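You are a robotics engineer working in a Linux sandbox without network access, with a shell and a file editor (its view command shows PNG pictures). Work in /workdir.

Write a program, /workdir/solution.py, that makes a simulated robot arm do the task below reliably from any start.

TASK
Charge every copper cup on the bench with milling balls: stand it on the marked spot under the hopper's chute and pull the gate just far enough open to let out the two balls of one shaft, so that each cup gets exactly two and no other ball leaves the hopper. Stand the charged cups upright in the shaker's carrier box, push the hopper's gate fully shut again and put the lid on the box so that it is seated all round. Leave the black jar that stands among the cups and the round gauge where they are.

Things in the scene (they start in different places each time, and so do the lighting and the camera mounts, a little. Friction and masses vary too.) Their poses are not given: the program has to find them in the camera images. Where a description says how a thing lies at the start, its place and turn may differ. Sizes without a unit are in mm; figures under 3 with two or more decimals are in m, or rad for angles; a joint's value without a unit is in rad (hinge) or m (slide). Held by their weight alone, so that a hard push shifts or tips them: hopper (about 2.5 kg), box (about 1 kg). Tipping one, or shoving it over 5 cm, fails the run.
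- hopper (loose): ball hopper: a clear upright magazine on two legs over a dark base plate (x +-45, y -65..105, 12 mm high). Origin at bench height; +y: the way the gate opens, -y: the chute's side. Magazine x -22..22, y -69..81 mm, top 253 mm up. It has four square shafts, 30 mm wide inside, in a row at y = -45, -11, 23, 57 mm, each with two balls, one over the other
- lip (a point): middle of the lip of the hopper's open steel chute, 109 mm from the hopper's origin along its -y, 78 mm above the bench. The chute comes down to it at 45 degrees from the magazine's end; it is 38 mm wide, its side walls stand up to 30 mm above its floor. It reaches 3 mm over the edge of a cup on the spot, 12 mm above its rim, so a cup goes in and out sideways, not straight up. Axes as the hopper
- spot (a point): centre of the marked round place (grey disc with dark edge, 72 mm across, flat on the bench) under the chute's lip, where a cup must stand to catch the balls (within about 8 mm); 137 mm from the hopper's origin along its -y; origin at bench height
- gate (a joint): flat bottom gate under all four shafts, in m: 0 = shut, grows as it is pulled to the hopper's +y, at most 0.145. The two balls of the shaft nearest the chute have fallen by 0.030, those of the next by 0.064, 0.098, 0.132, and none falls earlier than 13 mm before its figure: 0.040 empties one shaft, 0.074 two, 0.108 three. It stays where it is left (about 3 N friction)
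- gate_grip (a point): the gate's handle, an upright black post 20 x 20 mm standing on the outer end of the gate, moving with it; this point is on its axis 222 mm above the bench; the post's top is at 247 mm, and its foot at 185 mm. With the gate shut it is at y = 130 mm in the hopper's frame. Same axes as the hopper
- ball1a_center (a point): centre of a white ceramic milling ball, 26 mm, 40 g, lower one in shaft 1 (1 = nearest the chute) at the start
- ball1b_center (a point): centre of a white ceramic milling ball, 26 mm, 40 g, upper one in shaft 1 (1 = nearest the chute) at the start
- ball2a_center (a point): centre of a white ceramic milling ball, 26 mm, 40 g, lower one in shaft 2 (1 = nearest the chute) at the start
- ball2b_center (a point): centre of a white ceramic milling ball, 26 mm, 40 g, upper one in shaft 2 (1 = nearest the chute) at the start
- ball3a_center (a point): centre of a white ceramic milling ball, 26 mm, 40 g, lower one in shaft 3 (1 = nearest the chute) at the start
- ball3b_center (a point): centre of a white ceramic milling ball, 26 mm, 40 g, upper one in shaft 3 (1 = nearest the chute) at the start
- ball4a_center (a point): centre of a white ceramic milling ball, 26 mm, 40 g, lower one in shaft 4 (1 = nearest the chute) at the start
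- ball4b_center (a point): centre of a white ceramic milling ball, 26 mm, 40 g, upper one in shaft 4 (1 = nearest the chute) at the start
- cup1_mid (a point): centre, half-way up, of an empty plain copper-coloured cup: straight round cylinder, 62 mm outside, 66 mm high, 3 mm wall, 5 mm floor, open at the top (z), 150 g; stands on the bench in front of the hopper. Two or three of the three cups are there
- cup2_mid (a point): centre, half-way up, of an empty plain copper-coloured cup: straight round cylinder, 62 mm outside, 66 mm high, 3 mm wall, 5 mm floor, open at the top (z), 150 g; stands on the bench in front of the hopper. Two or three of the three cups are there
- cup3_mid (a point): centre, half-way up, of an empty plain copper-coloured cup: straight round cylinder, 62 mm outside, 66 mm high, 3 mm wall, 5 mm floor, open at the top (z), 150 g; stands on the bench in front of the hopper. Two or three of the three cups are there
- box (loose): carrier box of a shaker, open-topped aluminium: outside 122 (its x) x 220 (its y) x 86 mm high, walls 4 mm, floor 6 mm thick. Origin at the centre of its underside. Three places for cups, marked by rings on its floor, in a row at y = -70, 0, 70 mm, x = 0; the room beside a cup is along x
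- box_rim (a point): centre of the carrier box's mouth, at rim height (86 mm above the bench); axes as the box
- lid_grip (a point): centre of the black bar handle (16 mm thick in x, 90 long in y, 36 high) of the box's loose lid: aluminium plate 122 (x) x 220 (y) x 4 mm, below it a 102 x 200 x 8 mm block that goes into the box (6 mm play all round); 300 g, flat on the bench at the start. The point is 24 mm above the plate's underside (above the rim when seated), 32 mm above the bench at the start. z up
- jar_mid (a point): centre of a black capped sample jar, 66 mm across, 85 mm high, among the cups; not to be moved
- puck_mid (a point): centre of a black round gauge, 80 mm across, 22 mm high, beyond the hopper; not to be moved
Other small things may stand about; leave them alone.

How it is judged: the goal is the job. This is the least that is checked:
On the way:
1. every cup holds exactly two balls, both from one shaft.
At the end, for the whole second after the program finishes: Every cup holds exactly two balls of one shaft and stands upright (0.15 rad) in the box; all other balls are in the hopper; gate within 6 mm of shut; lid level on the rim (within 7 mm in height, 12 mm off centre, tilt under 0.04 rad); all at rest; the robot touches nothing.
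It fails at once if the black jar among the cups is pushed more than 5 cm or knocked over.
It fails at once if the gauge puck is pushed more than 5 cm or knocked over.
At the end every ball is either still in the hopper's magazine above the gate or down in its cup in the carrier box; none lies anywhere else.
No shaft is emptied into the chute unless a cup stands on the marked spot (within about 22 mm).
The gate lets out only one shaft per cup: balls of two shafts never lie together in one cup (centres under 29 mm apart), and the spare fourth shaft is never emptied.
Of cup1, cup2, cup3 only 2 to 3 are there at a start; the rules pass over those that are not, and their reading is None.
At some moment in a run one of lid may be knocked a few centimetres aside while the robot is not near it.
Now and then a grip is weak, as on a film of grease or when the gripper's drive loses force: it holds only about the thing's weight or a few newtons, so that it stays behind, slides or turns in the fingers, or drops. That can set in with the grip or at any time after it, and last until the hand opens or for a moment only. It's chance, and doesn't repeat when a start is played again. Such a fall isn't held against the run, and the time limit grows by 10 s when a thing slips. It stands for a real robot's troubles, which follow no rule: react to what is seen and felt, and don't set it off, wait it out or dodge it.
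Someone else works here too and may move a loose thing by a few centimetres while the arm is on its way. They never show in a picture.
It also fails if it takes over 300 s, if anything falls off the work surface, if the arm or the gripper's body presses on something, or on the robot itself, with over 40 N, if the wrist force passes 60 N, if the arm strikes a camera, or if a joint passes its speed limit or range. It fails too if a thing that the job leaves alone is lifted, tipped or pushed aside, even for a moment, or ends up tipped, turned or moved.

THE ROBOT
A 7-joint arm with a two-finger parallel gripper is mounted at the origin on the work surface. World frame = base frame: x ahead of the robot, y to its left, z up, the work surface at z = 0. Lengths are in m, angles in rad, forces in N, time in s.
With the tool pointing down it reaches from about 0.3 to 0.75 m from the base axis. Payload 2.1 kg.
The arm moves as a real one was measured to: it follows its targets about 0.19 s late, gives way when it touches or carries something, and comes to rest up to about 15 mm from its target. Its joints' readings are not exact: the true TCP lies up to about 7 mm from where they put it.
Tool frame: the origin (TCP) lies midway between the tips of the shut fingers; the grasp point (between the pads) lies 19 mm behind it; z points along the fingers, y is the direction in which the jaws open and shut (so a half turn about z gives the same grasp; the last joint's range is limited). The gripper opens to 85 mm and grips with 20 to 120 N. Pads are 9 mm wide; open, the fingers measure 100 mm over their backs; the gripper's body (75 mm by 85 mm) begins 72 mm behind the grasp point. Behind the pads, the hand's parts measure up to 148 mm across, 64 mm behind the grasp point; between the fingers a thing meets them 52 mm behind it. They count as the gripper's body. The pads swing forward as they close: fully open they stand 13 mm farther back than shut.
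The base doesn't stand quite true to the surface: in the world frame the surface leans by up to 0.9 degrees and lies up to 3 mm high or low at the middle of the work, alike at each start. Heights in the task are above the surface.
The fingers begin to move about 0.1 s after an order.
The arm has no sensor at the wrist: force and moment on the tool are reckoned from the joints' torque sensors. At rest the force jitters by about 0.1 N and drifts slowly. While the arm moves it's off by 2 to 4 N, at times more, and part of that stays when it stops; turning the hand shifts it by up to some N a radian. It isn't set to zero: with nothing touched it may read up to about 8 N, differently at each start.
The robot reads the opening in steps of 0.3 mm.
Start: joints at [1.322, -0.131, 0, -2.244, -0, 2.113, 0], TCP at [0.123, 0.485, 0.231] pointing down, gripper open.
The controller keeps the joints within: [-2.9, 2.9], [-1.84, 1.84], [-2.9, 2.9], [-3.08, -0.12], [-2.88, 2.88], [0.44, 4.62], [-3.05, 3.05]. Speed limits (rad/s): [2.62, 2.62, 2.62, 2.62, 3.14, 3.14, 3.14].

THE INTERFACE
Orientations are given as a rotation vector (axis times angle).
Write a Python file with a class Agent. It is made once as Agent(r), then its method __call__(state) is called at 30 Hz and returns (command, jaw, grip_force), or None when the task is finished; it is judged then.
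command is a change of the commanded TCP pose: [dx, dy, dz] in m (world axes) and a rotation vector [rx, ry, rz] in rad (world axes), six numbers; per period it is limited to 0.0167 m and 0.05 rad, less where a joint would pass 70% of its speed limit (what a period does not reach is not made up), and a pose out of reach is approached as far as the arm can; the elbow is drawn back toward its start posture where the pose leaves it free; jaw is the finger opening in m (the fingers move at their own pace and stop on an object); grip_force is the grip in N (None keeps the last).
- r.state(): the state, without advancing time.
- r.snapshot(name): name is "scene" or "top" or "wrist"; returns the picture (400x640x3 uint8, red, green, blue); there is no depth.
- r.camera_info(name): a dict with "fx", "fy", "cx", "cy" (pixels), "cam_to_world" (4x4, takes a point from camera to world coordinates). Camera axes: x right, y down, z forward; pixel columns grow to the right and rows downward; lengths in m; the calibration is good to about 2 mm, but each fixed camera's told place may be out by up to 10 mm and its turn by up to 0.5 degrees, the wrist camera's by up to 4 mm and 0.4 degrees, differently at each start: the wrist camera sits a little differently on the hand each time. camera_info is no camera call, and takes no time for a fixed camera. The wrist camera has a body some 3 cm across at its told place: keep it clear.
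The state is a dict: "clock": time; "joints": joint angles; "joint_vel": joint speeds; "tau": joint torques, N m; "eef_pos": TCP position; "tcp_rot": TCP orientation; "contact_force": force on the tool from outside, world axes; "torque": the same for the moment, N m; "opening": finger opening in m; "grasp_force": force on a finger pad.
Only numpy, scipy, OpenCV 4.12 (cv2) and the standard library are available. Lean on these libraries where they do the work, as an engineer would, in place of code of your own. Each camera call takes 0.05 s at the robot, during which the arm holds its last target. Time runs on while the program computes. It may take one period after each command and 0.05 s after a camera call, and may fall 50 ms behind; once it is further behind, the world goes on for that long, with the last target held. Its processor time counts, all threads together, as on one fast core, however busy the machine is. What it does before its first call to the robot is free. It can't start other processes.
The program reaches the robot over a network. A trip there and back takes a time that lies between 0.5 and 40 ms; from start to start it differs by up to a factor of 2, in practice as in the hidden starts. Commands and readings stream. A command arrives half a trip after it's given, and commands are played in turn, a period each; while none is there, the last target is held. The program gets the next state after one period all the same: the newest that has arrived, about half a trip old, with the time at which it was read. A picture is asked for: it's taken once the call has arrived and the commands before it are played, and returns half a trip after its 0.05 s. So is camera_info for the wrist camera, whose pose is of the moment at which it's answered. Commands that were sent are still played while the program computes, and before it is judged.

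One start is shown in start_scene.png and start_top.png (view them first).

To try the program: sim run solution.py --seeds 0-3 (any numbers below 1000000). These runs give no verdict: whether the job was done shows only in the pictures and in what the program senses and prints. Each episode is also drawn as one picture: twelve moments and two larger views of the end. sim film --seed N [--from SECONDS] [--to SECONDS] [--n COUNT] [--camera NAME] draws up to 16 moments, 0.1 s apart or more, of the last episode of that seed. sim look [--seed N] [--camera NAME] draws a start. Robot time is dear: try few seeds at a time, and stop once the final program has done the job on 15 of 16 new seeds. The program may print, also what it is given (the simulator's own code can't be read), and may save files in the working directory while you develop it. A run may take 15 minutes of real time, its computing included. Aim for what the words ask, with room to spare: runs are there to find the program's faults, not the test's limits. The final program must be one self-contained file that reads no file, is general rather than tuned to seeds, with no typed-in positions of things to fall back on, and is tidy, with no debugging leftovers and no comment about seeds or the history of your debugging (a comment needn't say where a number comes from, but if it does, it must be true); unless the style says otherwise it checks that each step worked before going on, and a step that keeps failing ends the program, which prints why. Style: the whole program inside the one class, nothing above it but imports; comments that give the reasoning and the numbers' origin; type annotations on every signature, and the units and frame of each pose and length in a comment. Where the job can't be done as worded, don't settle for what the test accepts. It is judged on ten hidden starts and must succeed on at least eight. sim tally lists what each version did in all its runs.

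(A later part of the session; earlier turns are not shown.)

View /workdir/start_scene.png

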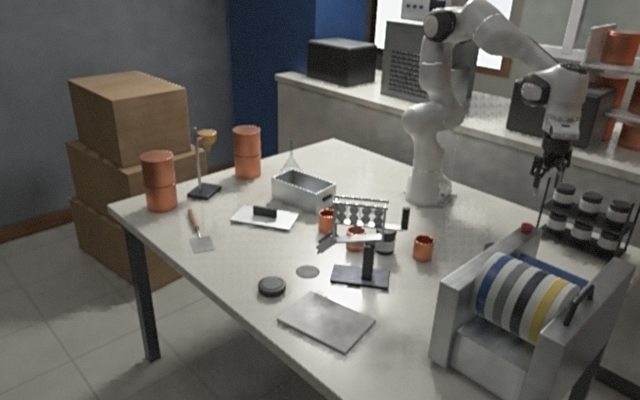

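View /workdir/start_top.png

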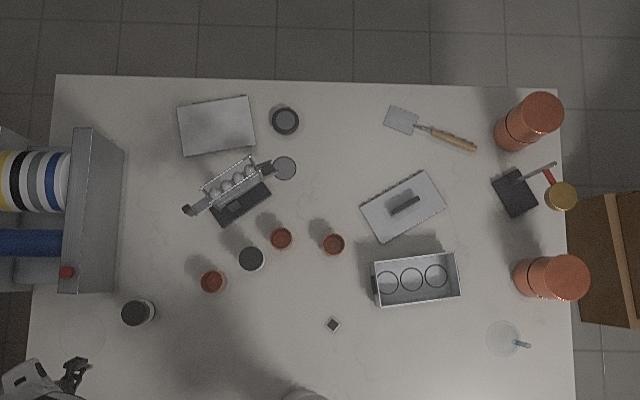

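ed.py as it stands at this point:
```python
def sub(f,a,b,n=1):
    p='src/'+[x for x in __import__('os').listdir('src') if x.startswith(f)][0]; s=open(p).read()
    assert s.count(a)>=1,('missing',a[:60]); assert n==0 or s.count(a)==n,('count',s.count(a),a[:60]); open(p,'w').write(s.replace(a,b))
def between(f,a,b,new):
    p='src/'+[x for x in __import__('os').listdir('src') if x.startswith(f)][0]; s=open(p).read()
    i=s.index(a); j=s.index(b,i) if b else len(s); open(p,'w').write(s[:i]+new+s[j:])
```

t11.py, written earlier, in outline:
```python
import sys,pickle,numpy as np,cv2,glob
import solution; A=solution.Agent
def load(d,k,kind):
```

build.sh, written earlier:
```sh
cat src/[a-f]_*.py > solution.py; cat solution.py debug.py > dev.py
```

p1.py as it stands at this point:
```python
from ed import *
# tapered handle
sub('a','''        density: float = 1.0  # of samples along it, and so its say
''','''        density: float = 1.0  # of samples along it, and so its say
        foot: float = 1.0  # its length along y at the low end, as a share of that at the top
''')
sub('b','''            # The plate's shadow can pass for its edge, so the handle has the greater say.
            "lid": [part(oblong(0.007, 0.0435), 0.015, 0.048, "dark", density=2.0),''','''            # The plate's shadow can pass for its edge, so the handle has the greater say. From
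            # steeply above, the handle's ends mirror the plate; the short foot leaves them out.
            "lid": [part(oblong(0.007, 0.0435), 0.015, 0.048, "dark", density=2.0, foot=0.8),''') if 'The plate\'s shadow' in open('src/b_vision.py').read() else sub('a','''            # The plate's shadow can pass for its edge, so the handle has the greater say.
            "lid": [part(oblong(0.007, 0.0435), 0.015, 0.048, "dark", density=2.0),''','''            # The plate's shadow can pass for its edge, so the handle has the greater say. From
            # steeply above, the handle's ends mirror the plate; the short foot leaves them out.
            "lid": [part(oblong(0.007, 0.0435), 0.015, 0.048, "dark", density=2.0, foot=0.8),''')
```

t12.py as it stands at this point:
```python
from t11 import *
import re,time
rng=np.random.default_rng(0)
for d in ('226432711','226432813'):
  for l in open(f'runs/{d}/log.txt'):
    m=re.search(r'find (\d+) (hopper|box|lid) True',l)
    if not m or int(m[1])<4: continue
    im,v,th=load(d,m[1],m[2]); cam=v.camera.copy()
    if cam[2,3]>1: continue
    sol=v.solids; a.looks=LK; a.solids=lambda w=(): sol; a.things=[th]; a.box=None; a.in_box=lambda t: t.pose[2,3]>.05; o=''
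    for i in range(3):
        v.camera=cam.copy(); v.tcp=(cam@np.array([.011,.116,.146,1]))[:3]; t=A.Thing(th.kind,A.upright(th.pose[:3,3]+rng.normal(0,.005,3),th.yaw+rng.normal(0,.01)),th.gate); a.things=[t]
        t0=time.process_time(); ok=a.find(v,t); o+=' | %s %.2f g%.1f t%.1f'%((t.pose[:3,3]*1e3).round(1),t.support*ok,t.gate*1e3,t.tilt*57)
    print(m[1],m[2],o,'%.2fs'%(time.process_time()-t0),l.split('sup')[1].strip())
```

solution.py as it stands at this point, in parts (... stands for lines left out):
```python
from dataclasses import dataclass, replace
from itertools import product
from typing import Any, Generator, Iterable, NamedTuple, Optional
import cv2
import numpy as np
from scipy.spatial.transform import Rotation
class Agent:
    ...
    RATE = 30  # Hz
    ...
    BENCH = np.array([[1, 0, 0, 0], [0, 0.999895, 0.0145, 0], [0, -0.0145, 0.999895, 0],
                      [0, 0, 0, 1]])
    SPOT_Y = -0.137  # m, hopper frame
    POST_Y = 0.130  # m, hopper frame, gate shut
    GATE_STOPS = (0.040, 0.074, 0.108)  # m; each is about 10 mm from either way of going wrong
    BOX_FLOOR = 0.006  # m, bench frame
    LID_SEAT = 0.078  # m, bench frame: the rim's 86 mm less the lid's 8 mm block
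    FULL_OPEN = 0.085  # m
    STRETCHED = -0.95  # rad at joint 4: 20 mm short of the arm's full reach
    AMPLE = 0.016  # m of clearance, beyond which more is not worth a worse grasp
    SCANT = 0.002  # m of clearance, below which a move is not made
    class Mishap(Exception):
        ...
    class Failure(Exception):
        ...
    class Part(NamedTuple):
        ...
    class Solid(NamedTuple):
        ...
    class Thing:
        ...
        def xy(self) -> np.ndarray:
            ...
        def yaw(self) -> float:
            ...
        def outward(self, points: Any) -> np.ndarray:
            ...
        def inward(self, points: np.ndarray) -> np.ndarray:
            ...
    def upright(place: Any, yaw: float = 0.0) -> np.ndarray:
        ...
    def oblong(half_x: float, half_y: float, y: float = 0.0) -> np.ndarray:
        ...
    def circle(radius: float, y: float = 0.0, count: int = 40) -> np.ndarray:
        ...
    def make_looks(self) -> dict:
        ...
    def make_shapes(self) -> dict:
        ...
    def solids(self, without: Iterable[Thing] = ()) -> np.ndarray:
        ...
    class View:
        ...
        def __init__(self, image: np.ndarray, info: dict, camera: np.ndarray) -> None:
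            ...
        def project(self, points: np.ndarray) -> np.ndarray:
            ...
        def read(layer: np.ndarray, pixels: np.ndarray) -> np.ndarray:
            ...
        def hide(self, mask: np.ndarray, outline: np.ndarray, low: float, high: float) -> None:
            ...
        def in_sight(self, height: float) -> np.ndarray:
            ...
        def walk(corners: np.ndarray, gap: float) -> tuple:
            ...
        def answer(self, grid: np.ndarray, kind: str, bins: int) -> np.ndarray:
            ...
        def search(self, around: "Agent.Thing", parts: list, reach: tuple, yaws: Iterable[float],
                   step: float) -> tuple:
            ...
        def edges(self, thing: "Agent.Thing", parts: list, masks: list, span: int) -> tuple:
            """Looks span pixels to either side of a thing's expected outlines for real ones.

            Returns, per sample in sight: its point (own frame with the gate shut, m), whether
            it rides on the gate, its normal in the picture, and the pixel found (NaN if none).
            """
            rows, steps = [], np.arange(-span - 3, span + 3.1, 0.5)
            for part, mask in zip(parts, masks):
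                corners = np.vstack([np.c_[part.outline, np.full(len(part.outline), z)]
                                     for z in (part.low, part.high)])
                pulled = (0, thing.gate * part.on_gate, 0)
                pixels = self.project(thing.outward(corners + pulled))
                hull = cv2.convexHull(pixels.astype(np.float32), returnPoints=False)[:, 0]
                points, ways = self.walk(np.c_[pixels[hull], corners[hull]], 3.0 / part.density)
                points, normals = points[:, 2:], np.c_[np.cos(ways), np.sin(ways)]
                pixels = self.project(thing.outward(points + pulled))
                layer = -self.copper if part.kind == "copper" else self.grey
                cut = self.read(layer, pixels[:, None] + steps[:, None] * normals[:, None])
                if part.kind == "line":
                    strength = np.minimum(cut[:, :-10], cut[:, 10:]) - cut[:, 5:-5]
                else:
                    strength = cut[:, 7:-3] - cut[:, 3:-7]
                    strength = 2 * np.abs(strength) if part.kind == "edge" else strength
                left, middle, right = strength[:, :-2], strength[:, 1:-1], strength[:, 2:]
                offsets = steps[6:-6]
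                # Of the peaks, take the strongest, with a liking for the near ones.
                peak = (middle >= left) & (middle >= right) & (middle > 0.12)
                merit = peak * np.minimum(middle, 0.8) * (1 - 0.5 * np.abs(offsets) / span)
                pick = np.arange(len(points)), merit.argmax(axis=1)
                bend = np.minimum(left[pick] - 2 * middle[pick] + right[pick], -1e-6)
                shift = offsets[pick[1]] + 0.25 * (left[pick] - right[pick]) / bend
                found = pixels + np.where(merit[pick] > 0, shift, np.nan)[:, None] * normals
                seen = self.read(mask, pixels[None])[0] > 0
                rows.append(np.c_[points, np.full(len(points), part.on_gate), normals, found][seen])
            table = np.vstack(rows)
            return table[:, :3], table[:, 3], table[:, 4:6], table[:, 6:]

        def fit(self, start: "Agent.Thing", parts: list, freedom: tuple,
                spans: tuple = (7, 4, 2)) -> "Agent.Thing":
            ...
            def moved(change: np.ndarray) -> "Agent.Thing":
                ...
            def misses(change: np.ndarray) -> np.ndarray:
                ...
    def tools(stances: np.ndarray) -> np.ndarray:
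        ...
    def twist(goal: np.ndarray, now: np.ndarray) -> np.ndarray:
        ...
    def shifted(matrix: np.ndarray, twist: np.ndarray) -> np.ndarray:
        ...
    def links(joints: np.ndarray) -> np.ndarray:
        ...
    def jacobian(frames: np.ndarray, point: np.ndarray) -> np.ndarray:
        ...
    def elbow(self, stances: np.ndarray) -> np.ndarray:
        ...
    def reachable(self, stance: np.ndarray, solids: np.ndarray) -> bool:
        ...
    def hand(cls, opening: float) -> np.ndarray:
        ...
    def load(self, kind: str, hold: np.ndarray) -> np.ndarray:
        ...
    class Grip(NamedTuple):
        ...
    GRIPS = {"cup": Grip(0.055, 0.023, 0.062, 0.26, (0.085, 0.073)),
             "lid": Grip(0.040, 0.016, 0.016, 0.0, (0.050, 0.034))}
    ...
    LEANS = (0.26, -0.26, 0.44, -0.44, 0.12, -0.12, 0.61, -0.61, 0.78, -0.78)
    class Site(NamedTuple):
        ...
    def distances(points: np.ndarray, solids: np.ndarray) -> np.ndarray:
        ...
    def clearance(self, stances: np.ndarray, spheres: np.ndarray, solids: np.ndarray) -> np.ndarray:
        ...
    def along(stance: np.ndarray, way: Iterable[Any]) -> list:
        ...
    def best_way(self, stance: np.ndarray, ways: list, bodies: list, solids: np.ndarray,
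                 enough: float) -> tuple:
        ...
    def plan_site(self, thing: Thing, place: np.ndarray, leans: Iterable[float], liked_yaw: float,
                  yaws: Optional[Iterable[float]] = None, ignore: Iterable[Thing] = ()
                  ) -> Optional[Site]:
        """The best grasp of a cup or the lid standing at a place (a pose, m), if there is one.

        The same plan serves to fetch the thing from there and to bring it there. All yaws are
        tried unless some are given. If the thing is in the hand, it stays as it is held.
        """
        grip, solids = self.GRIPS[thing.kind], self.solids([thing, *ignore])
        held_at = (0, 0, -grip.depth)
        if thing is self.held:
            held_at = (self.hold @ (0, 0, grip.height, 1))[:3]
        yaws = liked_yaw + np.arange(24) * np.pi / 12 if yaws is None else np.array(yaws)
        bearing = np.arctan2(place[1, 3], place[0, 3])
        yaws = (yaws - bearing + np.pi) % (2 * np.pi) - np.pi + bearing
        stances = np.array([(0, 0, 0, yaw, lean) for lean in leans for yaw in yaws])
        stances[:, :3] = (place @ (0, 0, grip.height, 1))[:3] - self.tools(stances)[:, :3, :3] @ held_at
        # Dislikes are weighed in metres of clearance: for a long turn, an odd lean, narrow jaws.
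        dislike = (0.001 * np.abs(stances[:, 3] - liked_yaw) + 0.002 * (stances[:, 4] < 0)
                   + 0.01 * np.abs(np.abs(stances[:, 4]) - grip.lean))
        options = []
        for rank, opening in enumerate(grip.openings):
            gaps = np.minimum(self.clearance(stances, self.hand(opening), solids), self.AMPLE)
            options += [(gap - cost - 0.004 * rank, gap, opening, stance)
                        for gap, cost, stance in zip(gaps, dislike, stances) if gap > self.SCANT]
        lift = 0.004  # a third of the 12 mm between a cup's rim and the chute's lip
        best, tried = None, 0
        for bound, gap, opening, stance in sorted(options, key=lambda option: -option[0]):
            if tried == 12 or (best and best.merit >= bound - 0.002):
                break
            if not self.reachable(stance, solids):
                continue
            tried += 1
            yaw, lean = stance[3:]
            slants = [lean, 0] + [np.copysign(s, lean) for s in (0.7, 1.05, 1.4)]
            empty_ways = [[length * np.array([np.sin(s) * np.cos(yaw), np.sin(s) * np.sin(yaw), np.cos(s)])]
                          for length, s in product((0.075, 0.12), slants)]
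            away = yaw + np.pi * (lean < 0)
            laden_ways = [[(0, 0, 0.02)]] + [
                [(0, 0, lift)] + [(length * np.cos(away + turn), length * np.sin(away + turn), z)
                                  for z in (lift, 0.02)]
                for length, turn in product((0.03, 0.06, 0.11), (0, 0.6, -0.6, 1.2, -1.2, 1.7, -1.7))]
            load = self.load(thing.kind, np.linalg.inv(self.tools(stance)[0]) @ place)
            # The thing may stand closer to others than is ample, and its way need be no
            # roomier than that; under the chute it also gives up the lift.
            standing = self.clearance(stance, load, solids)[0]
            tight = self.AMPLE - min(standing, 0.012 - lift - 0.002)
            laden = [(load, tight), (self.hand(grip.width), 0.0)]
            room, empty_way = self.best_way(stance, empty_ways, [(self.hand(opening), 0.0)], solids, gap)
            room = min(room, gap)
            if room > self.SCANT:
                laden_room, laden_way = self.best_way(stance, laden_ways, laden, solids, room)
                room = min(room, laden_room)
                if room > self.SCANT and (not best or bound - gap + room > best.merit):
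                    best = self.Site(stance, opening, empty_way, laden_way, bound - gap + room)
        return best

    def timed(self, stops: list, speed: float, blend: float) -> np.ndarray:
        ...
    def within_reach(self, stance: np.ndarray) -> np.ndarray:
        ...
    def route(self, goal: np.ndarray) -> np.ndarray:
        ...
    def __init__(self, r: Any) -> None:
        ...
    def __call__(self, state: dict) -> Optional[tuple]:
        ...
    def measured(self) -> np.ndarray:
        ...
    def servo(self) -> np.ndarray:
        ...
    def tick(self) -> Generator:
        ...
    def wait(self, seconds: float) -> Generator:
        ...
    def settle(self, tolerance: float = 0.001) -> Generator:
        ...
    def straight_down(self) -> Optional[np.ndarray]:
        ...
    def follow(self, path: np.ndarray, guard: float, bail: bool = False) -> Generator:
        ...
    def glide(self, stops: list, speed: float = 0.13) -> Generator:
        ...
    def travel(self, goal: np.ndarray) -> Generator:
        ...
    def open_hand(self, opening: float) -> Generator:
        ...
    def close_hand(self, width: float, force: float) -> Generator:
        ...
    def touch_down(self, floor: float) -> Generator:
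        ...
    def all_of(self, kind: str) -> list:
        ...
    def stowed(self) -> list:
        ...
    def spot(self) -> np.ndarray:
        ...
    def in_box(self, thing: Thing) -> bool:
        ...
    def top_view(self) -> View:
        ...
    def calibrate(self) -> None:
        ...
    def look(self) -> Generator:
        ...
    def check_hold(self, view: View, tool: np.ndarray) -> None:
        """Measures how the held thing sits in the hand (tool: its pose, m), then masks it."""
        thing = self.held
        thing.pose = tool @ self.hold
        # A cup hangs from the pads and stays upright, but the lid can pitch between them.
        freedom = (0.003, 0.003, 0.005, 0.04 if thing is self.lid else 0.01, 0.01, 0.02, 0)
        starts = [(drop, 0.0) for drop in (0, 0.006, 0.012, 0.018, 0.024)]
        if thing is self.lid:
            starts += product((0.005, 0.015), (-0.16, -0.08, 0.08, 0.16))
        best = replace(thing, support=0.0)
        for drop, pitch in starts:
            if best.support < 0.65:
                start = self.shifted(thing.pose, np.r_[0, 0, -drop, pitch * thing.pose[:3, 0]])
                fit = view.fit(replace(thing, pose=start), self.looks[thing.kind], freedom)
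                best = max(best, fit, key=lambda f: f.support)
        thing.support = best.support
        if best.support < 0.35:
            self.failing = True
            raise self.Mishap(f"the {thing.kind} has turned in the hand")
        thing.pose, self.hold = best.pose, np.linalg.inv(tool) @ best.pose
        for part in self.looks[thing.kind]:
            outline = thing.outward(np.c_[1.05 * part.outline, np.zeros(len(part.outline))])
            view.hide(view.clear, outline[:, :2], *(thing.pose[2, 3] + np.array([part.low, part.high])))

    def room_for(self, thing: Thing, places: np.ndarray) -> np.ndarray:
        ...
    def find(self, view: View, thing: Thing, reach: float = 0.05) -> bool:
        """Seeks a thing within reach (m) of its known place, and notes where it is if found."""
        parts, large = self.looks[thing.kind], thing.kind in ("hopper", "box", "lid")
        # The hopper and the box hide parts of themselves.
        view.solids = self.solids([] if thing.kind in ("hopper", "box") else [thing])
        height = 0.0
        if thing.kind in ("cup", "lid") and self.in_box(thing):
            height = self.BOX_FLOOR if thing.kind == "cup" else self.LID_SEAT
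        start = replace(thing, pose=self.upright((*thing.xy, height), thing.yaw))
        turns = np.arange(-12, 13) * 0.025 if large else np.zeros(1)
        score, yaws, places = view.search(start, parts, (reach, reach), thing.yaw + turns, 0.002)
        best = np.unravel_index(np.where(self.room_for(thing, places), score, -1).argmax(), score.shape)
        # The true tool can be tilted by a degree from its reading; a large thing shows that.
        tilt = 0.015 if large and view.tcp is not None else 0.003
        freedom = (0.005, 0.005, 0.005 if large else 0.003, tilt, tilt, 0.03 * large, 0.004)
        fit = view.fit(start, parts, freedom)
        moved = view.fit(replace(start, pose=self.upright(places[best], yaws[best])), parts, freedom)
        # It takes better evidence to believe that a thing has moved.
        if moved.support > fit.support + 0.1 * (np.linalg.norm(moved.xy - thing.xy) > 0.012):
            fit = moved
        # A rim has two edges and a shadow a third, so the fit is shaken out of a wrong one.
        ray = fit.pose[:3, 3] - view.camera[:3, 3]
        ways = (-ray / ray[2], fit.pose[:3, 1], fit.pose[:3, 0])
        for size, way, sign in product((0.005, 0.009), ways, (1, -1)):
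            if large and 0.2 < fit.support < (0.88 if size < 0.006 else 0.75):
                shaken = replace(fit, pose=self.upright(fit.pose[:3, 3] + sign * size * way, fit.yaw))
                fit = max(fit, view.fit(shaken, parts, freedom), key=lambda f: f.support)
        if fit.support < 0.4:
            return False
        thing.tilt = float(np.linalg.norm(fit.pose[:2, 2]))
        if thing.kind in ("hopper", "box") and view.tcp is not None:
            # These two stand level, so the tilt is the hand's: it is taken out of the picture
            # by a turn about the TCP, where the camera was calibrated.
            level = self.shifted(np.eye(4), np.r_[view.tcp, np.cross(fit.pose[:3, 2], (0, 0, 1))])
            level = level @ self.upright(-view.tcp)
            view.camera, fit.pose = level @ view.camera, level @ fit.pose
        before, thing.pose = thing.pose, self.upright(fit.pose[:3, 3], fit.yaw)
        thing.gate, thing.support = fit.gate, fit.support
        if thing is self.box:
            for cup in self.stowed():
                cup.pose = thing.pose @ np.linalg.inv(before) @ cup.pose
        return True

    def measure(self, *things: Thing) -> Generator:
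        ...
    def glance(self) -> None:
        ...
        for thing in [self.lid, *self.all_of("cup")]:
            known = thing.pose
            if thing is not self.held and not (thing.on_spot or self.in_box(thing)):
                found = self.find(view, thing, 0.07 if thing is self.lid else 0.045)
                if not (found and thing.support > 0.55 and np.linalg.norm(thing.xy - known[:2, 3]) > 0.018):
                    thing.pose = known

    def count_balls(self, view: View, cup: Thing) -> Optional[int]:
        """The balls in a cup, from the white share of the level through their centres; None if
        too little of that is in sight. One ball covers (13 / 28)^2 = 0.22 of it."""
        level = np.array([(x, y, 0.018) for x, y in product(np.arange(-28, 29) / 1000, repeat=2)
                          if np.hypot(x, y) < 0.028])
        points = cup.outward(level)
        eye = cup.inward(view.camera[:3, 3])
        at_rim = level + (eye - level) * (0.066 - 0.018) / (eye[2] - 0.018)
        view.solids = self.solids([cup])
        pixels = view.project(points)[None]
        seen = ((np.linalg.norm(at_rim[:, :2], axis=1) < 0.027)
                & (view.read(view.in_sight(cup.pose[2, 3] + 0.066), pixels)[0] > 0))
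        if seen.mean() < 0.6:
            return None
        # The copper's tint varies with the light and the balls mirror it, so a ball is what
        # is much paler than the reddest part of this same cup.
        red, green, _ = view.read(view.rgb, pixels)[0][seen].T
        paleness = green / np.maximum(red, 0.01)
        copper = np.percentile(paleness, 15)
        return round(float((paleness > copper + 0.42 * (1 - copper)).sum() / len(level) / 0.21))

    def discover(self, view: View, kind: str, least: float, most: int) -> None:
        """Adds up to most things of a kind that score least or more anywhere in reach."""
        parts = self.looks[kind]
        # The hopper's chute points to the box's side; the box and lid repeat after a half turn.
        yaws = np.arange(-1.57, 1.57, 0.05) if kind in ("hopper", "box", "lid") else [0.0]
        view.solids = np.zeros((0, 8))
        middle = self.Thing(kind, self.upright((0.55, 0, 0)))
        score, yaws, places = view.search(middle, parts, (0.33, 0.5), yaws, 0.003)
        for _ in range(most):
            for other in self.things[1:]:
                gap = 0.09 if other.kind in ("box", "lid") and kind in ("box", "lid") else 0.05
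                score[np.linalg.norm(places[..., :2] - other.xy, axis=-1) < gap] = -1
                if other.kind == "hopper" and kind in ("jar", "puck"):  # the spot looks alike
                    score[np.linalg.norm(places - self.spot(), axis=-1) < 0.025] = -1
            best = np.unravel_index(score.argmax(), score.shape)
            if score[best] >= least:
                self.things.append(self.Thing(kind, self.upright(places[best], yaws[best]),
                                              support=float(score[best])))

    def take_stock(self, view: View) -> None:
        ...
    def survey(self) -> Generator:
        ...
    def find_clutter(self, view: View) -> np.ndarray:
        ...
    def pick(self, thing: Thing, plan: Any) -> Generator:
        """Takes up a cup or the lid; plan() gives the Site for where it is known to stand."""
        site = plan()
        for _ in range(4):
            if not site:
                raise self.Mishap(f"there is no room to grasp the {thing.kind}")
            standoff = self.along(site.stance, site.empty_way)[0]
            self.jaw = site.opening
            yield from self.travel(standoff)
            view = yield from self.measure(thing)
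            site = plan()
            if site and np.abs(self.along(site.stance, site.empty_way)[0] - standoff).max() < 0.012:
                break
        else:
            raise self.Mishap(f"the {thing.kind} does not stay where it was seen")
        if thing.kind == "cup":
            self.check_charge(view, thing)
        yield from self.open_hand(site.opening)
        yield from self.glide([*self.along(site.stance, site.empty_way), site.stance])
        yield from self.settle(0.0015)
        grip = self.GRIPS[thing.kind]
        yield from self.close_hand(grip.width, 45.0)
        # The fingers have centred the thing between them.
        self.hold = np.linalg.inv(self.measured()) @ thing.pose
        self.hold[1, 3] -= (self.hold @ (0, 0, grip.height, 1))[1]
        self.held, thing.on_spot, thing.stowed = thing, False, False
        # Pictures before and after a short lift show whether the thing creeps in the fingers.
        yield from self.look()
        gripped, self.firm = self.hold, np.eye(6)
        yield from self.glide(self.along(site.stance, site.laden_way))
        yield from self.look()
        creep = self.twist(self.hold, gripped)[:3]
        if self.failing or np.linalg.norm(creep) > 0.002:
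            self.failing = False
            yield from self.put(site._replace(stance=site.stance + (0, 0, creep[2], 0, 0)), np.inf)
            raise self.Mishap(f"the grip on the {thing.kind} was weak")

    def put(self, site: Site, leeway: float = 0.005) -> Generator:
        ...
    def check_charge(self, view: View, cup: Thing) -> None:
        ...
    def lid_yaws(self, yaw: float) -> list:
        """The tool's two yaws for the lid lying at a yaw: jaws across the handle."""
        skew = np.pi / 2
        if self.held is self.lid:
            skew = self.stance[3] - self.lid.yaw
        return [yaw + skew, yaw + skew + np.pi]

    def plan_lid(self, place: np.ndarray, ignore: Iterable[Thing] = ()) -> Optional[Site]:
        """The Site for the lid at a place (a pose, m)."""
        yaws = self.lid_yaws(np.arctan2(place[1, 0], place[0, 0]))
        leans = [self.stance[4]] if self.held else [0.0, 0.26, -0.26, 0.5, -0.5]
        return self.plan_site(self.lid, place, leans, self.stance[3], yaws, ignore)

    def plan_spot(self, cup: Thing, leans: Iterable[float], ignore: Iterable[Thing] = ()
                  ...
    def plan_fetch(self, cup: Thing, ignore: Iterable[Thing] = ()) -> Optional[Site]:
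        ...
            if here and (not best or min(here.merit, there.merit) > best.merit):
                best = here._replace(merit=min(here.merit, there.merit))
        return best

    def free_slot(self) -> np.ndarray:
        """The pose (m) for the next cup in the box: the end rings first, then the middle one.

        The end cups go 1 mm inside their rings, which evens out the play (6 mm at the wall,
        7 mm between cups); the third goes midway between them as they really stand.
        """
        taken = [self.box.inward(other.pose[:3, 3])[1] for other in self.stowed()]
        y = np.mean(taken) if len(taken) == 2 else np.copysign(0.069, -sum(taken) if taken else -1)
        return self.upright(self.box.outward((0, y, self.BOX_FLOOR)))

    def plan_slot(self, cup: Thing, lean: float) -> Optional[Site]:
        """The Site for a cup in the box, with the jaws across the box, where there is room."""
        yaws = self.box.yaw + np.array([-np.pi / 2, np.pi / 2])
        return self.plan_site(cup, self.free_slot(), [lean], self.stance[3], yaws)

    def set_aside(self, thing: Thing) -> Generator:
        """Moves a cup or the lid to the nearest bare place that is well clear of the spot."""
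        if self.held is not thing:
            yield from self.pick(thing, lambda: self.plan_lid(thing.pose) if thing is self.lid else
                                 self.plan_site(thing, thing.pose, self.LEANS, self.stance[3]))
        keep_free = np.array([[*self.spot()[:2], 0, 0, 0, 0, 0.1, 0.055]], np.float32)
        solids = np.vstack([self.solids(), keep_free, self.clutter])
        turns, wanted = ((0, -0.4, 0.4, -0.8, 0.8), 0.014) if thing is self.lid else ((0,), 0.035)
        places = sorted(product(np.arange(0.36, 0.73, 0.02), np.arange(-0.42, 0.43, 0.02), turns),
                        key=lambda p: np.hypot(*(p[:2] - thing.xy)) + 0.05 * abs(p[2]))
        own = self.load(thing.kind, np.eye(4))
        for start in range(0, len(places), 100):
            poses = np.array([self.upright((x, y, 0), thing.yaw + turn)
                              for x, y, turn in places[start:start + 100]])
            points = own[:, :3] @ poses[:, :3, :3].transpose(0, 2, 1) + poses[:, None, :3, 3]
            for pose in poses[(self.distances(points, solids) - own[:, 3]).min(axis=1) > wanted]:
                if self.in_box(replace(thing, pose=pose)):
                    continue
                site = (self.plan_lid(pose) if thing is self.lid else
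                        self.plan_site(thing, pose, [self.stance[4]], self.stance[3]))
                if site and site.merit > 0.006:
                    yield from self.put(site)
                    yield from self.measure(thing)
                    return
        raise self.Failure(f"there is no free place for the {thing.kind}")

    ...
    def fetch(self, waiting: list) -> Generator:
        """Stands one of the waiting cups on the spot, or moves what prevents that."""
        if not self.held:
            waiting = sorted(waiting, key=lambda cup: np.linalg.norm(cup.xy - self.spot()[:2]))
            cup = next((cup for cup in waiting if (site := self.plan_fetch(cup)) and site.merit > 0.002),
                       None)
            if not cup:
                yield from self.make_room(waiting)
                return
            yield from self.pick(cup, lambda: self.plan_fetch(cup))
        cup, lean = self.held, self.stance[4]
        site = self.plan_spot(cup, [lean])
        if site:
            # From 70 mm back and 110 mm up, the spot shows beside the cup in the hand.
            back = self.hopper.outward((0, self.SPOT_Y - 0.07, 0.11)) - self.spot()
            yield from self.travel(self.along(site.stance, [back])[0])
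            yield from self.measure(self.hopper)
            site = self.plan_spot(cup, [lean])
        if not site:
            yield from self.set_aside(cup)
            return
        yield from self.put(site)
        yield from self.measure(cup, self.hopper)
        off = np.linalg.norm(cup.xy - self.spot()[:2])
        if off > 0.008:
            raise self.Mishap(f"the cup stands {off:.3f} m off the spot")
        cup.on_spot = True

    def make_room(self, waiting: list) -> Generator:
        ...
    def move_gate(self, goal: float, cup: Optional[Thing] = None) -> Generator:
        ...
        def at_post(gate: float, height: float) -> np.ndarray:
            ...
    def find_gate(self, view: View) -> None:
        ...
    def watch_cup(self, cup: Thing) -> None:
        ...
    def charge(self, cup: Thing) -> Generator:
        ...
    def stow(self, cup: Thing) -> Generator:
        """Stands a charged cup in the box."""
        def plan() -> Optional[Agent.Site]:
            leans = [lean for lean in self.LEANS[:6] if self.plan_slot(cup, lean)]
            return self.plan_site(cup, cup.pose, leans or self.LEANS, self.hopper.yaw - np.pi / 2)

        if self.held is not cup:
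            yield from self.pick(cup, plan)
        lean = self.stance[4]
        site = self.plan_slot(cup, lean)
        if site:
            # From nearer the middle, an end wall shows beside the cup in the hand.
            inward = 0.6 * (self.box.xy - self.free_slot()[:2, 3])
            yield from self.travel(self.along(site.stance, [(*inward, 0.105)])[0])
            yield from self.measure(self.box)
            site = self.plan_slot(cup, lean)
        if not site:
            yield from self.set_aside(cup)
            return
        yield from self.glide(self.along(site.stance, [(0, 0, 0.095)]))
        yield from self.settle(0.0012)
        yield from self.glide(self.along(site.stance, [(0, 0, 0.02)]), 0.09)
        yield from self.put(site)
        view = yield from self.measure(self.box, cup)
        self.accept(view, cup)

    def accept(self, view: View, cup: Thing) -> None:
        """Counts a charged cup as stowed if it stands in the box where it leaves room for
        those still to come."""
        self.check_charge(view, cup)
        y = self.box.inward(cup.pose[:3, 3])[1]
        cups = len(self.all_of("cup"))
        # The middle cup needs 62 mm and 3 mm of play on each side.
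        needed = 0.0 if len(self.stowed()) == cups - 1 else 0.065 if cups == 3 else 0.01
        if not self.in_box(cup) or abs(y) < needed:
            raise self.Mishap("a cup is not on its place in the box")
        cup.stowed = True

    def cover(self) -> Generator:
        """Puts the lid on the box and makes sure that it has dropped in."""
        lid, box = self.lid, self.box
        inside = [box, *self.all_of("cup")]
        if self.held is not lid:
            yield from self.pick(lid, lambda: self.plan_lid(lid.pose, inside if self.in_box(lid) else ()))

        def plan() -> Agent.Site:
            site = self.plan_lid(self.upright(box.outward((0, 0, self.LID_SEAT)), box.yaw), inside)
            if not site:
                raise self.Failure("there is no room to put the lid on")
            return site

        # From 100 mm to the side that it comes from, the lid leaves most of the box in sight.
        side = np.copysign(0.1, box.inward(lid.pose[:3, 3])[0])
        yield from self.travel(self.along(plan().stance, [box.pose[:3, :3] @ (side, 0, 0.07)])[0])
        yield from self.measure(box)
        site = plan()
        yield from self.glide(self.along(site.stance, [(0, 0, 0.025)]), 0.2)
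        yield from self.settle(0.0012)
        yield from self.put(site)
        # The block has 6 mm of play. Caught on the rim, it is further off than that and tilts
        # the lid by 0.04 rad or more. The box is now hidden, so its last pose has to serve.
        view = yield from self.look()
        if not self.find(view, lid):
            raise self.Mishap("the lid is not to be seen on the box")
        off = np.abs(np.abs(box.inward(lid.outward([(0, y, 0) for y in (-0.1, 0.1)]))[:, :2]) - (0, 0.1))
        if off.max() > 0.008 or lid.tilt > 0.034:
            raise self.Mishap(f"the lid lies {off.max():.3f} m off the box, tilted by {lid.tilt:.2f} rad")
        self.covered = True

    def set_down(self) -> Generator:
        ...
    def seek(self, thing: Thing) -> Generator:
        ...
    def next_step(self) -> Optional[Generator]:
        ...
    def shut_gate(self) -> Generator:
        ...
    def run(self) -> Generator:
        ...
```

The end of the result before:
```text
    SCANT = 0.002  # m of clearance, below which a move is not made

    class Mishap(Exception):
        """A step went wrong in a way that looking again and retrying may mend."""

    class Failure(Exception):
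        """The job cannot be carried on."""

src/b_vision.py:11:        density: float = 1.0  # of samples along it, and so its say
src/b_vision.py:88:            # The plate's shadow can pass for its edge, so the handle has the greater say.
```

```bash
cd /workdir && cat > p1.py <<'E'
from ed import *
sub('b','''        density: float = 1.0  # of samples along it, and so its say
''','''        density: float = 1.0  # of samples along it, and so its say
        foot: float = 1.0  # its length along y at the low end, as a share of that at the top
''')
sub('b','''            # The plate's shadow can pass for its edge, so the handle has the greater say.
            "lid": [part(oblong(0.007, 0.0435), 0.015, 0.048, "dark", density=2.0),''','''            # The plate's shadow can pass for its edge, so the handle has the greater say. From
            # steeply above, the handle's ends mirror the plate; the short foot leaves them out.
            "lid": [part(oblong(0.007, 0.0435), 0.015, 0.048, "dark", density=2.0, foot=0.8),''')
sub('b','''                corners = np.vstack([np.c_[part.outline, np.full(len(part.outline), z)]
                                     for z in (part.low, part.high)])
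''','''                corners = np.vstack([np.c_[part.outline * (1, share), np.full(len(part.outline), z)]
                                     for z, share in ((part.low, part.foot), (part.high, 1))])
''')
between('e','''        # A rim has two edges and a shadow a third''','''        if fit.support < 0.4:
            return False''','''        # A rim has two edges and a shadow a third, so a fit can settle on the wrong one. The
        # dark rings are unmistakable and lead it back; where they are hidden, it is shaken.
        rings, led = [part for part in parts if part.kind == "line"], False
        if rings:
            guide = view.fit(fit, rings, (0.005, 0.005, 0.008, 0, 0, 0, 0), (9, 5, 2))
            guided = view.fit(guide, parts, freedom)
            led = guide.support > 0.6 and guided.support > max(0.65, fit.support - 0.2)
            fit = guided if led else fit
        ray = fit.pose[:3, 3] - view.camera[:3, 3]
        ways = (-ray / ray[2], fit.pose[:3, 1], fit.pose[:3, 0]) if large and not led else ()
        for size, way, sign in product((0.005, 0.009), ways, (1, -1)):
            if 0.2 < fit.support < (0.88 if size < 0.006 else 0.75):
                shaken = replace(fit, pose=self.upright(fit.pose[:3, 3] + sign * size * way, fit.yaw))
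                fit = max(fit, view.fit(shaken, parts, freedom), key=lambda f: f.support)
''')
between('e','''        starts = [(drop, 0.0) for drop''','''        thing.support = best.support''','''        # Starts: how far it may have slid down and forward in the fingers (m), and its pitch.
        starts = [*product((0, 0.005, 0.011, 0.017, 0.023), (0, -0.004, 0.004), (0,))]
        if thing is self.lid:
            starts += product((0.005, 0.015), (0,), (-0.16, -0.08, 0.08, 0.16))
        best = replace(thing, support=0.0)
        for drop, forward, pitch in starts:
            if best.support < 0.8:
                slip = np.r_[forward * tool[:3, 0] - (0, 0, drop), pitch * thing.pose[:3, 0]]
                fit = view.fit(replace(thing, pose=self.shifted(thing.pose, slip)),
                               self.looks[thing.kind], freedom, (14, 7, 4, 2))
                best = max(best, fit, key=lambda f: f.support)
''')
between('e','''    def count_balls''','''    def discover''','''    def count_balls(self, view: View, cup: Thing) -> Optional[int]:
        """The balls in a cup, as pale discs on the level through their centres; None if too
        little of that is in sight."""
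        steps = np.arange(-28, 29) / 1000  # the cup's inside on a 1 mm grid, own frame
        level = np.stack(np.meshgrid(steps, steps, [0.018]), axis=-1)[:, :, 0]
        radius = np.linalg.norm(level[..., :2], axis=-1)
        eye = cup.inward(view.camera[:3, 3])
        at_rim = level + (eye - level) * (0.066 - 0.018) / (eye[2] - 0.018)
        view.solids = self.solids([cup])
        pixels = view.project(cup.outward(level))
        seen = ((np.linalg.norm(at_rim[..., :2], axis=-1) < 0.028)
                & (view.read(view.in_sight(cup.pose[2, 3] + 0.066), pixels) > 0))
        if seen[radius < 0.026].mean() < 0.85:
            return None
        # The copper's tint varies with the light, so paleness runs from 0 at the reddest part
        # of this same cup to 1 at white. In trials balls got over 0.5, bare floors under 0.3.
        colour = view.read(view.rgb, pixels)
        ratio = colour[..., 1] / np.maximum(colour[..., 0], 0.01)
        copper = np.percentile(ratio[seen & (radius < 0.026)], 15)
        paleness = cv2.blur((ratio - copper) / (1 - copper) * seen, (13, 13)) * (radius < 0.017)
        balls = 0
        while paleness.max() > 0.39:
            centre = level[np.unravel_index(paleness.argmax(), paleness.shape)]
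            paleness[np.linalg.norm(level - centre, axis=-1) < 0.021] = 0
            balls += 1
        return balls

''')
sub('c','''        grip, solids = self.GRIPS[thing.kind], self.solids([thing, *ignore])
''','''        if thing is self.lid and place[2, 3] > self.LID_SEAT / 2:  # it is meant to touch the box
            ignore = [*ignore, self.box, *self.stowed()]
        grip, solids = self.GRIPS[thing.kind], self.solids([thing, *ignore])
''')
between('f','''            standoff = self.along(site.stance, site.empty_way)[0]
            self.jaw''','''        else:
            raise self.Mishap(f"the {thing.kind} does not stay''','''            standoff, yaw = self.along(site.stance, site.empty_way)[0], site.stance[3] - thing.yaw
            self.jaw = site.opening
            yield from self.travel(standoff)
            view = yield from self.measure(thing)
            # The grasp is kept while it has room, or two alike ones could take turns for ever.
            yaw += thing.yaw
            kept = self.plan_site(thing, thing.pose, [site.stance[4]], yaw, [yaw])
            site = kept if kept and kept.merit > min(site.merit, 0.008) - 0.003 else plan()
            if site and (np.abs(self.along(site.stance, site.empty_way)[0] - standoff)
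                         < (0.012, 0.012, 0.012, 0.07, 0.01)).all():
                break
''')
sub('f','''    def plan_lid(self, place: np.ndarray, ignore: Iterable[Thing] = ()) -> Optional[Site]:''','''    def plan_lid(self, place: np.ndarray) -> Optional[Site]:''')
sub('f','self.stance[3], yaws, ignore)','self.stance[3], yaws)')
sub('f','''        inside = [box, *self.all_of("cup")]
''','')
sub('f','lambda: self.plan_lid(lid.pose, inside if self.in_box(lid) else ()))','lambda: self.plan_lid(lid.pose))')
sub('f','box.yaw), inside)','box.yaw))')
sub('f','''        The end cups go 1 mm inside their rings, which evens out the play (6 mm at the wall,
        7 mm between cups); the third goes midway between them as they really stand.
''','''        The end cups go 1 mm outside their rings, 4 mm from the wall, which leaves the third
        9 mm of play on each side; it goes midway between them as they really stand.
''')
sub('f','np.copysign(0.069,','np.copysign(0.071,')
between('f','''        if site:
            # From nearer the middle''','''        yield from self.put(site)
        view = yield from self.measure(self.box, cup)''','''        inward = self.box.xy - self.free_slot()[:2, 3]
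        if site:
            # From nearer the middle, an end wall shows beside the cup in the hand.
            yield from self.travel(self.along(site.stance, [(*0.6 * inward, 0.105)])[0])
            yield from self.measure(self.box)
            site = self.plan_slot(cup, lean)
        if not site:
            yield from self.set_aside(cup)
            return
        # An end cup passes the rim (80 mm up) 6 mm further from the wall than it will stand.
        entry = 0.085 * inward * (len(self.stowed()) < 2)
        yield from self.glide(self.along(site.stance, [(*entry, 0.095)]))
        yield from self.settle(0.0012)
        yield from self.glide(self.along(site.stance, [(*entry, 0.055), (0, 0, 0.02)]), 0.1)
''')
between('f','''        y = self.box.inward(cup.pose[:3, 3])[1]
        cups =''','''        cup.stowed = True''','''        # End cups at 64 mm still leave a middle one 2 mm of play on each side, at the worst.
        to_come = len(self.all_of("cup")) - len(self.stowed()) - 1
        needed = 0.0 if not to_come else 0.064 if len(self.all_of("cup")) == 3 else 0.01
        if not self.in_box(cup) or abs(self.box.inward(cup.pose[:3, 3])[1]) < needed:
            raise self.Mishap("a cup is not on its place in the box")
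''')
E
python3 p1.py; sh build.sh
cat > t14.py <<'E'
from t11 import *
import re,time
rng=np.random.default_rng(0)
kinds=sys.argv[1]
for d in sys.argv[2:]:
  for l in open(f'runs/{d}/log.txt'):
    m=re.search(r'find (\d+) (%s) True'%kinds,l)
    if not m or int(m[1])<4: continue
    im,v,th=load(d,m[1],m[2]); cam=v.camera.copy()
    if cam[2,3]>1: continue
    sol=v.solids; a.looks=LK; a.solids=lambda w=(): sol; a.things=[th]; a.box=None; a.in_box=lambda t: t.pose[2,3]>.05; o=''
    for i in range(3):
        v.camera=cam.copy(); v.tcp=(cam@np.array([.011,.116,.146,1]))[:3]; t=A.Thing(th.kind,A.upright(th.pose[:3,3]+rng.normal(0,.005,3),th.yaw+rng.normal(0,.01)),th.gate); a.things=[t]
        t0=time.process_time(); ok=a.find(v,t); o+=' | %s %.2f t%.1f'%((t.pose[:3,3]*1e3).round(1),t.support*ok,t.tilt*57)
    print(m[1],m[2],o,'%.2fs'%(time.process_time()-t0),l.split('sup')[1].strip())
E
OMP_NUM_THREADS=1 python3 t14.py 'box|hopper|lid' 226877588 226877811;  OMP_NUM_THREADS=1 python3 t14.py 'box' 226877879 | head -12
```

```text
12 hopper  | [559.  232.3  -2.1] 1.00 t0.3 | [559.  232.3  -2.2] 1.00 t0.3 | [559.  232.3  -2.1] 1.00 t0.3 0.06s 1.00 tilt 0.003
13 hopper  | [555.3 235.3  -3.9] 0.82 t0.0 | [555.3 235.3  -3.7] 0.82 t0.0 | [555.2 235.3  -4.1] 0.82 t0.0 0.14s 0.82 tilt 0.000
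15 hopper  | [558.3 229.7   3.9] 0.86 t0.5 | [557.4 229.4   6. ] 0.86 t0.6 | [557.7 229.4   5.4] 0.86 t0.6 0.11s 0.86 tilt 0.011
17 hopper  | [556.9 227.4   6. ] 0.87 t0.5 | [556.  228.5   5.8] 0.88 t0.6 | [557.5 226.9   5.4] 0.86 t0.4 0.10s 0.86 tilt 0.007
19 hopper  | [563.1 233.4   4.8] 0.74 t0.1 | [562.  234.1   1.1] 0.76 t0.0 | [563.1 233.4   4.7] 0.74 t0.1 0.16s 0.74 tilt 0.002
22 box  | [ 389.8 -308.4   -8.3] 0.90 t0.7 | [ 389.7 -308.3   -8.3] 0.88 t0.7 | [ 389.9 -308.5   -8.3] 0.89 t0.7 0.09s 0.89 tilt 0.012
23 box  | [ 390.7 -308.    -7.9] 0.89 t1.3 | [ 390.6 -308.    -7.9] 0.88 t1.2 | [ 390.7 -308.    -7.9] 0.89 t1.3 0.09s 0.89 tilt 0.022
28 hopper  | [558.8 233.1  -0.9] 1.00 t0.1 | [558.7 233.   -0.9] 1.00 t0.0 | [558.8 233.1  -0.9] 1.00 t0.1 0.06s 1.00 tilt 0.001
29 hopper  | [557.2 234.1   3.9] 0.82 t0.0 | [557.  234.2   0.9] 0.82 t0.0 | [557.1 234.1   3.7] 0.82 t0.0 0.17s 0.82 tilt 0.000
31 hopper  | [558.3 227.4   6.5] 0.86 t0.7 | [558.  227.1   7.5] 0.86 t0.7 | [558.  227.1   7.5] 0.86 t0.7 0.12s 0.86 tilt 0.013
33 hopper  | [556.  227.3   6.1] 0.87 t0.6 | [556.  227.4   6. ] 0.87 t0.6 | [555.9 227.6   6. ] 0.87 t0.6 0.12s 0.92 tilt 0.001
35 hopper  | [562.7 233.6   4.3] 0.85 t0.0 | [562.4 233.8   3.3] 0.85 t0.0 | [561.8 234.3   1.5] 0.85 t0.1 0.15s 0.85 tilt 0.000
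37 hopper  | [558.5 234.3   0.7] 1.00 t0.0 | [558.4 234.3   0.3] 1.00 t0.0 | [558.4 234.3   0.2] 1.00 t0.0 0.09s 1.00 tilt 0.001
40 box  | [ 390.7 -310.4   -3.5] 0.90 t0.6 | [ 390.3 -310.7   -3.8] 0.88 t0.5 | [ 390.3 -310.7   -3.8] 0.88 t0.4 0.08s 0.68 tilt 0.004
41 box  | [ 388.1 -304.1  -10.9] 0.81 t1.2 | [ 387.4 -307.    -8.6] 0.85 t0.5 | [ 386.4 -309.6  -11.9] 0.71 t0.9 0.10s 0.84 tilt 0.007
43 box  | [ 389.7 -315.5   -7.5] 0.71 t1.7 | [ 389.7 -315.5   -7.5] 0.71 t1.7 | [ 390.7 -310.8   -4.9] 0.94 t0.7 0.09s 0.90 tilt 0.015
44 box  | [ 391.6 -311.6   -4.8] 0.88 t1.2 | [ 387.7 -314.2    1. ] 0.65 t1.5 | [ 391.3 -311.6   -4.6] 0.89 t1.0 0.10s 0.77 tilt 0.019
47 box  | [ 390.7 -309.7   -3.6] 0.86 t0.4 | [ 390.4 -308.7   -9.7] 1.00 t0.5 | [ 390.3 -308.7   -9.7] 1.00 t0.5 0.10s 1.00 tilt 0.001
48 box  | [ 386.1 -305.6  -11.2] 0.71 t0.6 | [ 389.3 -308.    -6.8] 0.79 t1.0 | [ 386.4 -305.6  -11.3] 0.70 t0.6 0.08s 0.79 tilt 0.018
57 hopper  | [559.  234.3  -1.9] 1.00 t0.4 | [558.9 234.3  -1.9] 1.00 t0.4 | [559.  234.5  -1.8] 1.00 t0.4 0.07s 1.00 tilt 0.004
58 hopper  | [556.6 234.2   1.8] 0.84 t0.0 | [556.8 234.2   1.9] 0.85 t0.0 | [556.5 234.4   1.2] 0.84 t0.0 0.12s 0.85 tilt 0.000
60 hopper  | [558.1 228.1   4.4] 0.86 t0.6 | [558.1 228.1   4.4] 0.86 t0.6 | [557.2 227.4   7.5] 0.86 t0.7 0.11s 0.86 tilt 0.010
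62 hopper  | [555.6 229.4   2.8] 0.88 t0.7 | [555.8 229.6   2.7] 0.88 t0.7 | [555.6 229.5   2.5] 0.88 t0.7 0.08s 0.88 tilt 0.011
64 hopper  | [564.4 233.4  11. ] 0.46 t0.1 | [561.8 235.    1.7] 0.56 t0.0 | [547.1 235.6  -3.5] 0.00 t0.0 0.10s 0.56 tilt 0.001
70 box  | [ 387.3 -313.4    3.9] 0.67 t0.3 | [ 387.3 -312.2    3.9] 0.67 t0.3 | [ 387.2 -312.2    3.8] 0.66 t0.3 0.24s 0.80 tilt 0.003
71 box  | [ 390.  -306.6   -5.5] 0.87 t1.0 | [ 387.  -310.3    0.7] 0.71 t0.5 | [ 387.  -310.4    0.7] 0.71 t0.5 0.25s 0.72 tilt 0.009
73 hopper  | [557.5 231.3  -0.4] 0.88 t0.8 | [557.7 230.5   3. ] 0.88 t0.5 | [557.9 230.6   2.2] 0.88 t0.6 0.07s 0.88 tilt 0.010
74 hopper  | [557.9 226.9   4.7] 0.89 t0.7 | [557.9 226.8   4.7] 0.89 t0.7 | [557.9 226.9   4.6] 0.89 t0.7 0.06s 0.89 tilt 0.013
76 lid  | [ 577.2 -149.9   -2.7] 0.83 t1.0 | [ 575.9 -150.3   -2.9] 0.81 t0.5 | [ 577.2 -149.9   -2.7] 0.83 t1.0 0.07s 0.78 tilt 0.008
79 box  | [ 397.1 -303.2    6.9] 0.75 t0.2 | [ 390.9 -308.7   -2.9] 0.93 t0.2 | [ 390.9 -308.8   -2.9] 0.93 t0.2 0.09s 0.92 tilt 0.001
80 lid  | [ 385.9 -307.5   70.6] 0.82 t0.6 | [ 385.9 -307.5   70.6] 0.82 t0.6 | [ 385.9 -307.5   70.6] 0.82 t0.6 0.06s 0.74 tilt 0.018
5 hopper  | [620.5  39.2  -3.5] 0.99 t0.2 | [618.5  39.6  -2.4] 0.82 t0.1 | [620.6  39.3  -3.5] 0.96 t0.2 0.06s 0.99 tilt 0.002
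8 hopper  | [623.   34.9  -3.1] 0.98 t0.5 | [623.1  34.8  -3.2] 0.98 t0.5 | [623.   34.9  -3.1] 0.98 t0.4 0.06s 1.00 tilt 0.005
8 lid  | [ 696.  -187.5   -5.7] 0.66 t0.9 | [ 696.2 -187.5   -6. ] 0.67 t0.9 | [ 696.  -187.5   -5.7] 0.67 t0.9 0.11s 0.68 tilt 0.017
9 hopper  | [618.7  39.6  -1. ] 0.92 t0.0 | [620.3  41.1   8.7] 0.91 t0.1 | [620.3  41.1   8.4] 0.91 t0.1 0.08s 0.91 tilt 0.001
11 hopper  | [614.2  36.    6.4] 0.84 t0.6 | [614.3  36.    6.4] 0.84 t0.6 | [614.2  36.    6.5] 0.84 t0.6 0.12s 0.84 tilt 0.011
13 hopper  | [612.1  36.3   6.1] 0.81 t0.6 | [612.2  36.6   5.5] 0.80 t0.7 | [611.8  36.2   6.3] 0.80 t0.7 0.10s 0.80 tilt 0.012
15 hopper  | [617.8  37.7   7.9] 0.60 t0.1 | [620.6  39.7  -1.4] 0.61 t0.2 | [617.7  37.6   8.3] 0.60 t0.1 0.16s 0.60 tilt 0.001
19 box  | [ 366.9 -264.1   -3.8] 0.92 t0.9 | [ 366.9 -264.1   -3.8] 0.92 t0.9 | [ 367.  -264.1   -3.8] 0.92 t0.9 0.08s 0.94 tilt 0.010
20 box  | [ 366.  -263.4   -7.7] 0.96 t1.3 | [ 367.3 -258.9    3.6] 0.65 t1.6 | [ 366.  -263.4   -7.7] 0.96 t1.3 0.08s 0.96 tilt 0.020
22 hopper  | [617.7  39.4  -1.7] 0.82 t0.2 | [617.7  39.4  -1.7] 0.82 t0.2 | [620.3  39.   -1.8] 0.91 t0.1 0.06s 0.85 tilt 0.001
25 hopper  | [619.8  38.3  -3.2] 1.00 t0.4 | [619.9  38.2  -3.3] 1.00 t0.5 | [619.8  38.3  -3.2] 1.00 t0.4 0.06s 1.00 tilt 0.005
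26 hopper  | [620.   41.7   6.4] 0.81 t0.0 | [619.4  43.4  -0.7] 0.72 t0.0 | [619.8  42.1   4.7] 0.79 t0.0 0.11s 0.77 tilt 0.000
28 hopper  | [612.9  37.8   5.5] 0.79 t0.5 | [612.9  37.7   5.6] 0.78 t0.5 | [613.2  38.    5.1] 0.79 t0.5 0.11s 0.80 tilt 0.007
30 hopper  | [612.3  37.5   6.5] 0.80 t0.6 | [612.4  37.3   6.2] 0.78 t0.6 | [614.4  37.1   0.5] 0.79 t0.4 0.11s 0.81 tilt 0.010
35 box  | [ 365.5 -264.9   -4.1] 0.91 t0.5 | [ 365.8 -264.5   -4. ] 0.90 t0.7 | [ 366.1 -264.7   -4.1] 0.91 t0.8 0.09s 0.91 tilt 0.009
36 box  | [ 366.2 -266.1   -3.6] 0.90 t0.6 | [ 366.8 -270.5   -6.1] 0.66 t1.9 | [ 366.2 -266.1   -3.5] 0.90 t0.6 0.08s 0.90 tilt 0.011
38 hopper  | [613.5  38.9   5.8] 0.84 t0.5 | [613.6  38.8   5.5] 0.84 t0.5 | [613.6  38.8   5.6] 0.84 t0.5 0.48s 0.84 tilt 0.009
39 hopper  | [613.5  34.7   5.3] 0.77 t0.5 | [613.5  34.6   5.3] 0.76 t0.5 | [613.5  34.5   5.3] 0.76 t0.5 0.10s 0.76 tilt 0.009
41 lid  | [ 731.4 -209.5   -2.3] 0.84 t0.8 | [ 731.6 -209.5   -2.5] 0.87 t0.8 | [ 731.4 -209.5   -2.3] 0.84 t0.8 0.07s 0.78 tilt 0.011
42 lid  | [ 728.6 -211.    -2.5] 0.84 t1.3 | [ 728.6 -211.    -2.5] 0.84 t1.3 | [ 728.6 -211.    -2.5] 0.84 t1.3 0.07s 0.79 tilt 0.022
44 lid  | [ 721.  -217.3   -3. ] 0.83 t0.5 | [ 721.  -217.3   -3. ] 0.83 t0.5 | [ 721.  -217.3   -2.9] 0.83 t0.5 0.07s 0.78 tilt 0.008
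46 lid  | [ 721.4 -214.5   -0.8] 0.86 t0.6 | [ 721.4 -214.7    1.3] 0.85 t0.1 | [ 721.  -217.2   -3. ] 0.84 t0.6 0.08s 0.75 tilt 0.004
49 box  | [ 366.4 -265.9   -3.3] 0.97 t0.4 | [ 366.4 -265.9   -3.3] 0.96 t0.4 | [ 366.3 -265.8   -3.3] 0.96 t0.3 0.07s 0.98 tilt 0.004
50 lid  | [ 360.8 -263.8   70.9] 0.95 t1.5 | [ 360.8 -263.8   70.9] 0.95 t1.4 | [ 360.9 -263.8   70.8] 0.95 t1.4 0.07s 0.79 tilt 0.027
23 box  | [ 470.1 -239.9   -0.1] 0.82 t1.2 | [ 470.1 -239.7    0.1] 0.82 t1.2 | [ 470.3 -239.6    0.3] 0.87 t1.3 0.10s 0.94 tilt 0.017
24 box  | [ 468.5 -238.8   -6.6] 0.87 t1.3 | [ 468.4 -238.8   -6.6] 0.78 t1.2 | [ 468.4 -238.6   -6.4] 0.78 t1.1 0.08s 0.88 tilt 0.022
39 box  | [ 467.7 -240.3   -2.3] 0.87 t0.6 | [ 468.3 -240.1   -2. ] 0.88 t1.0 | [ 467.8 -240.1   -2.1] 0.88 t0.7 0.08s 0.88 tilt 0.014
40 box  | [ 467.3 -239.3   -5.1] 0.89 t0.8 | [ 467.3 -239.3   -5.1] 0.89 t0.8 | [ 467.2 -239.3   -5.1] 0.88 t0.8 0.08s 0.88 tilt 0.014
42 box  | [ 469.4 -239.7   -3. ] 0.88 t0.6 | [ 469.4 -239.7   -3. ] 0.88 t0.6 | [ 469.4 -239.7   -3. ] 0.88 t0.6 0.08s 0.88 tilt 0.008
43 box  | [ 461.6 -238.9   -3. ] 0.72 t2.2 | [ 468.3 -240.4   -2.5] 0.81 t0.1 | [ 468.3 -240.4   -2.5] 0.81 t0.1 0.09s 0.79 tilt 0.002
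44 box  | [ 469.8 -240.1   -2.8] 0.90 t0.9 | [ 469.8 -240.    -2.8] 0.91 t0.9 | [ 469.8 -240.1   -2.8] 0.90 t0.9 0.08s 0.89 tilt 0.010
45 box  | [ 461.6 -238.9   -3.1] 0.72 t2.2 | [ 468.3 -240.4   -2.7] 0.81 t0.1 | [ 468.3 -240.4   -2.7] 0.83 t0.1 0.08s 0.81 tilt 0.002
47 box  | [ 470.1 -239.9   -2.7] 0.90 t1.2 | [ 470.1 -239.9   -2.7] 0.91 t1.2 | [ 470.1 -239.9   -2.7] 0.90 t1.2 0.08s 0.91 tilt 0.015
48 box  | [ 461.7 -238.9   -3. ] 0.70 t2.2 | [ 468.2 -240.3   -2.6] 0.79 t0.2 | [ 461.7 -238.9   -3. ] 0.70 t2.2 0.08s 0.79 tilt 0.013
49 box  | [ 467.8 -235.6   -7.5] 0.87 t1.0 | [ 469.2 -239.    -3.7] 0.91 t0.8 | [ 469.2 -239.    -3.7] 0.91 t0.8 0.08s 0.89 tilt 0.014
50 box  | [ 468.6 -245.6   -4.4] 0.71 t1.1 | [ 468.7 -245.6   -4.3] 0.71 t1.1 | [ 468.6 -245.6   -4.4] 0.71 t1.1 0.08s 0.81 tilt 0.005
```

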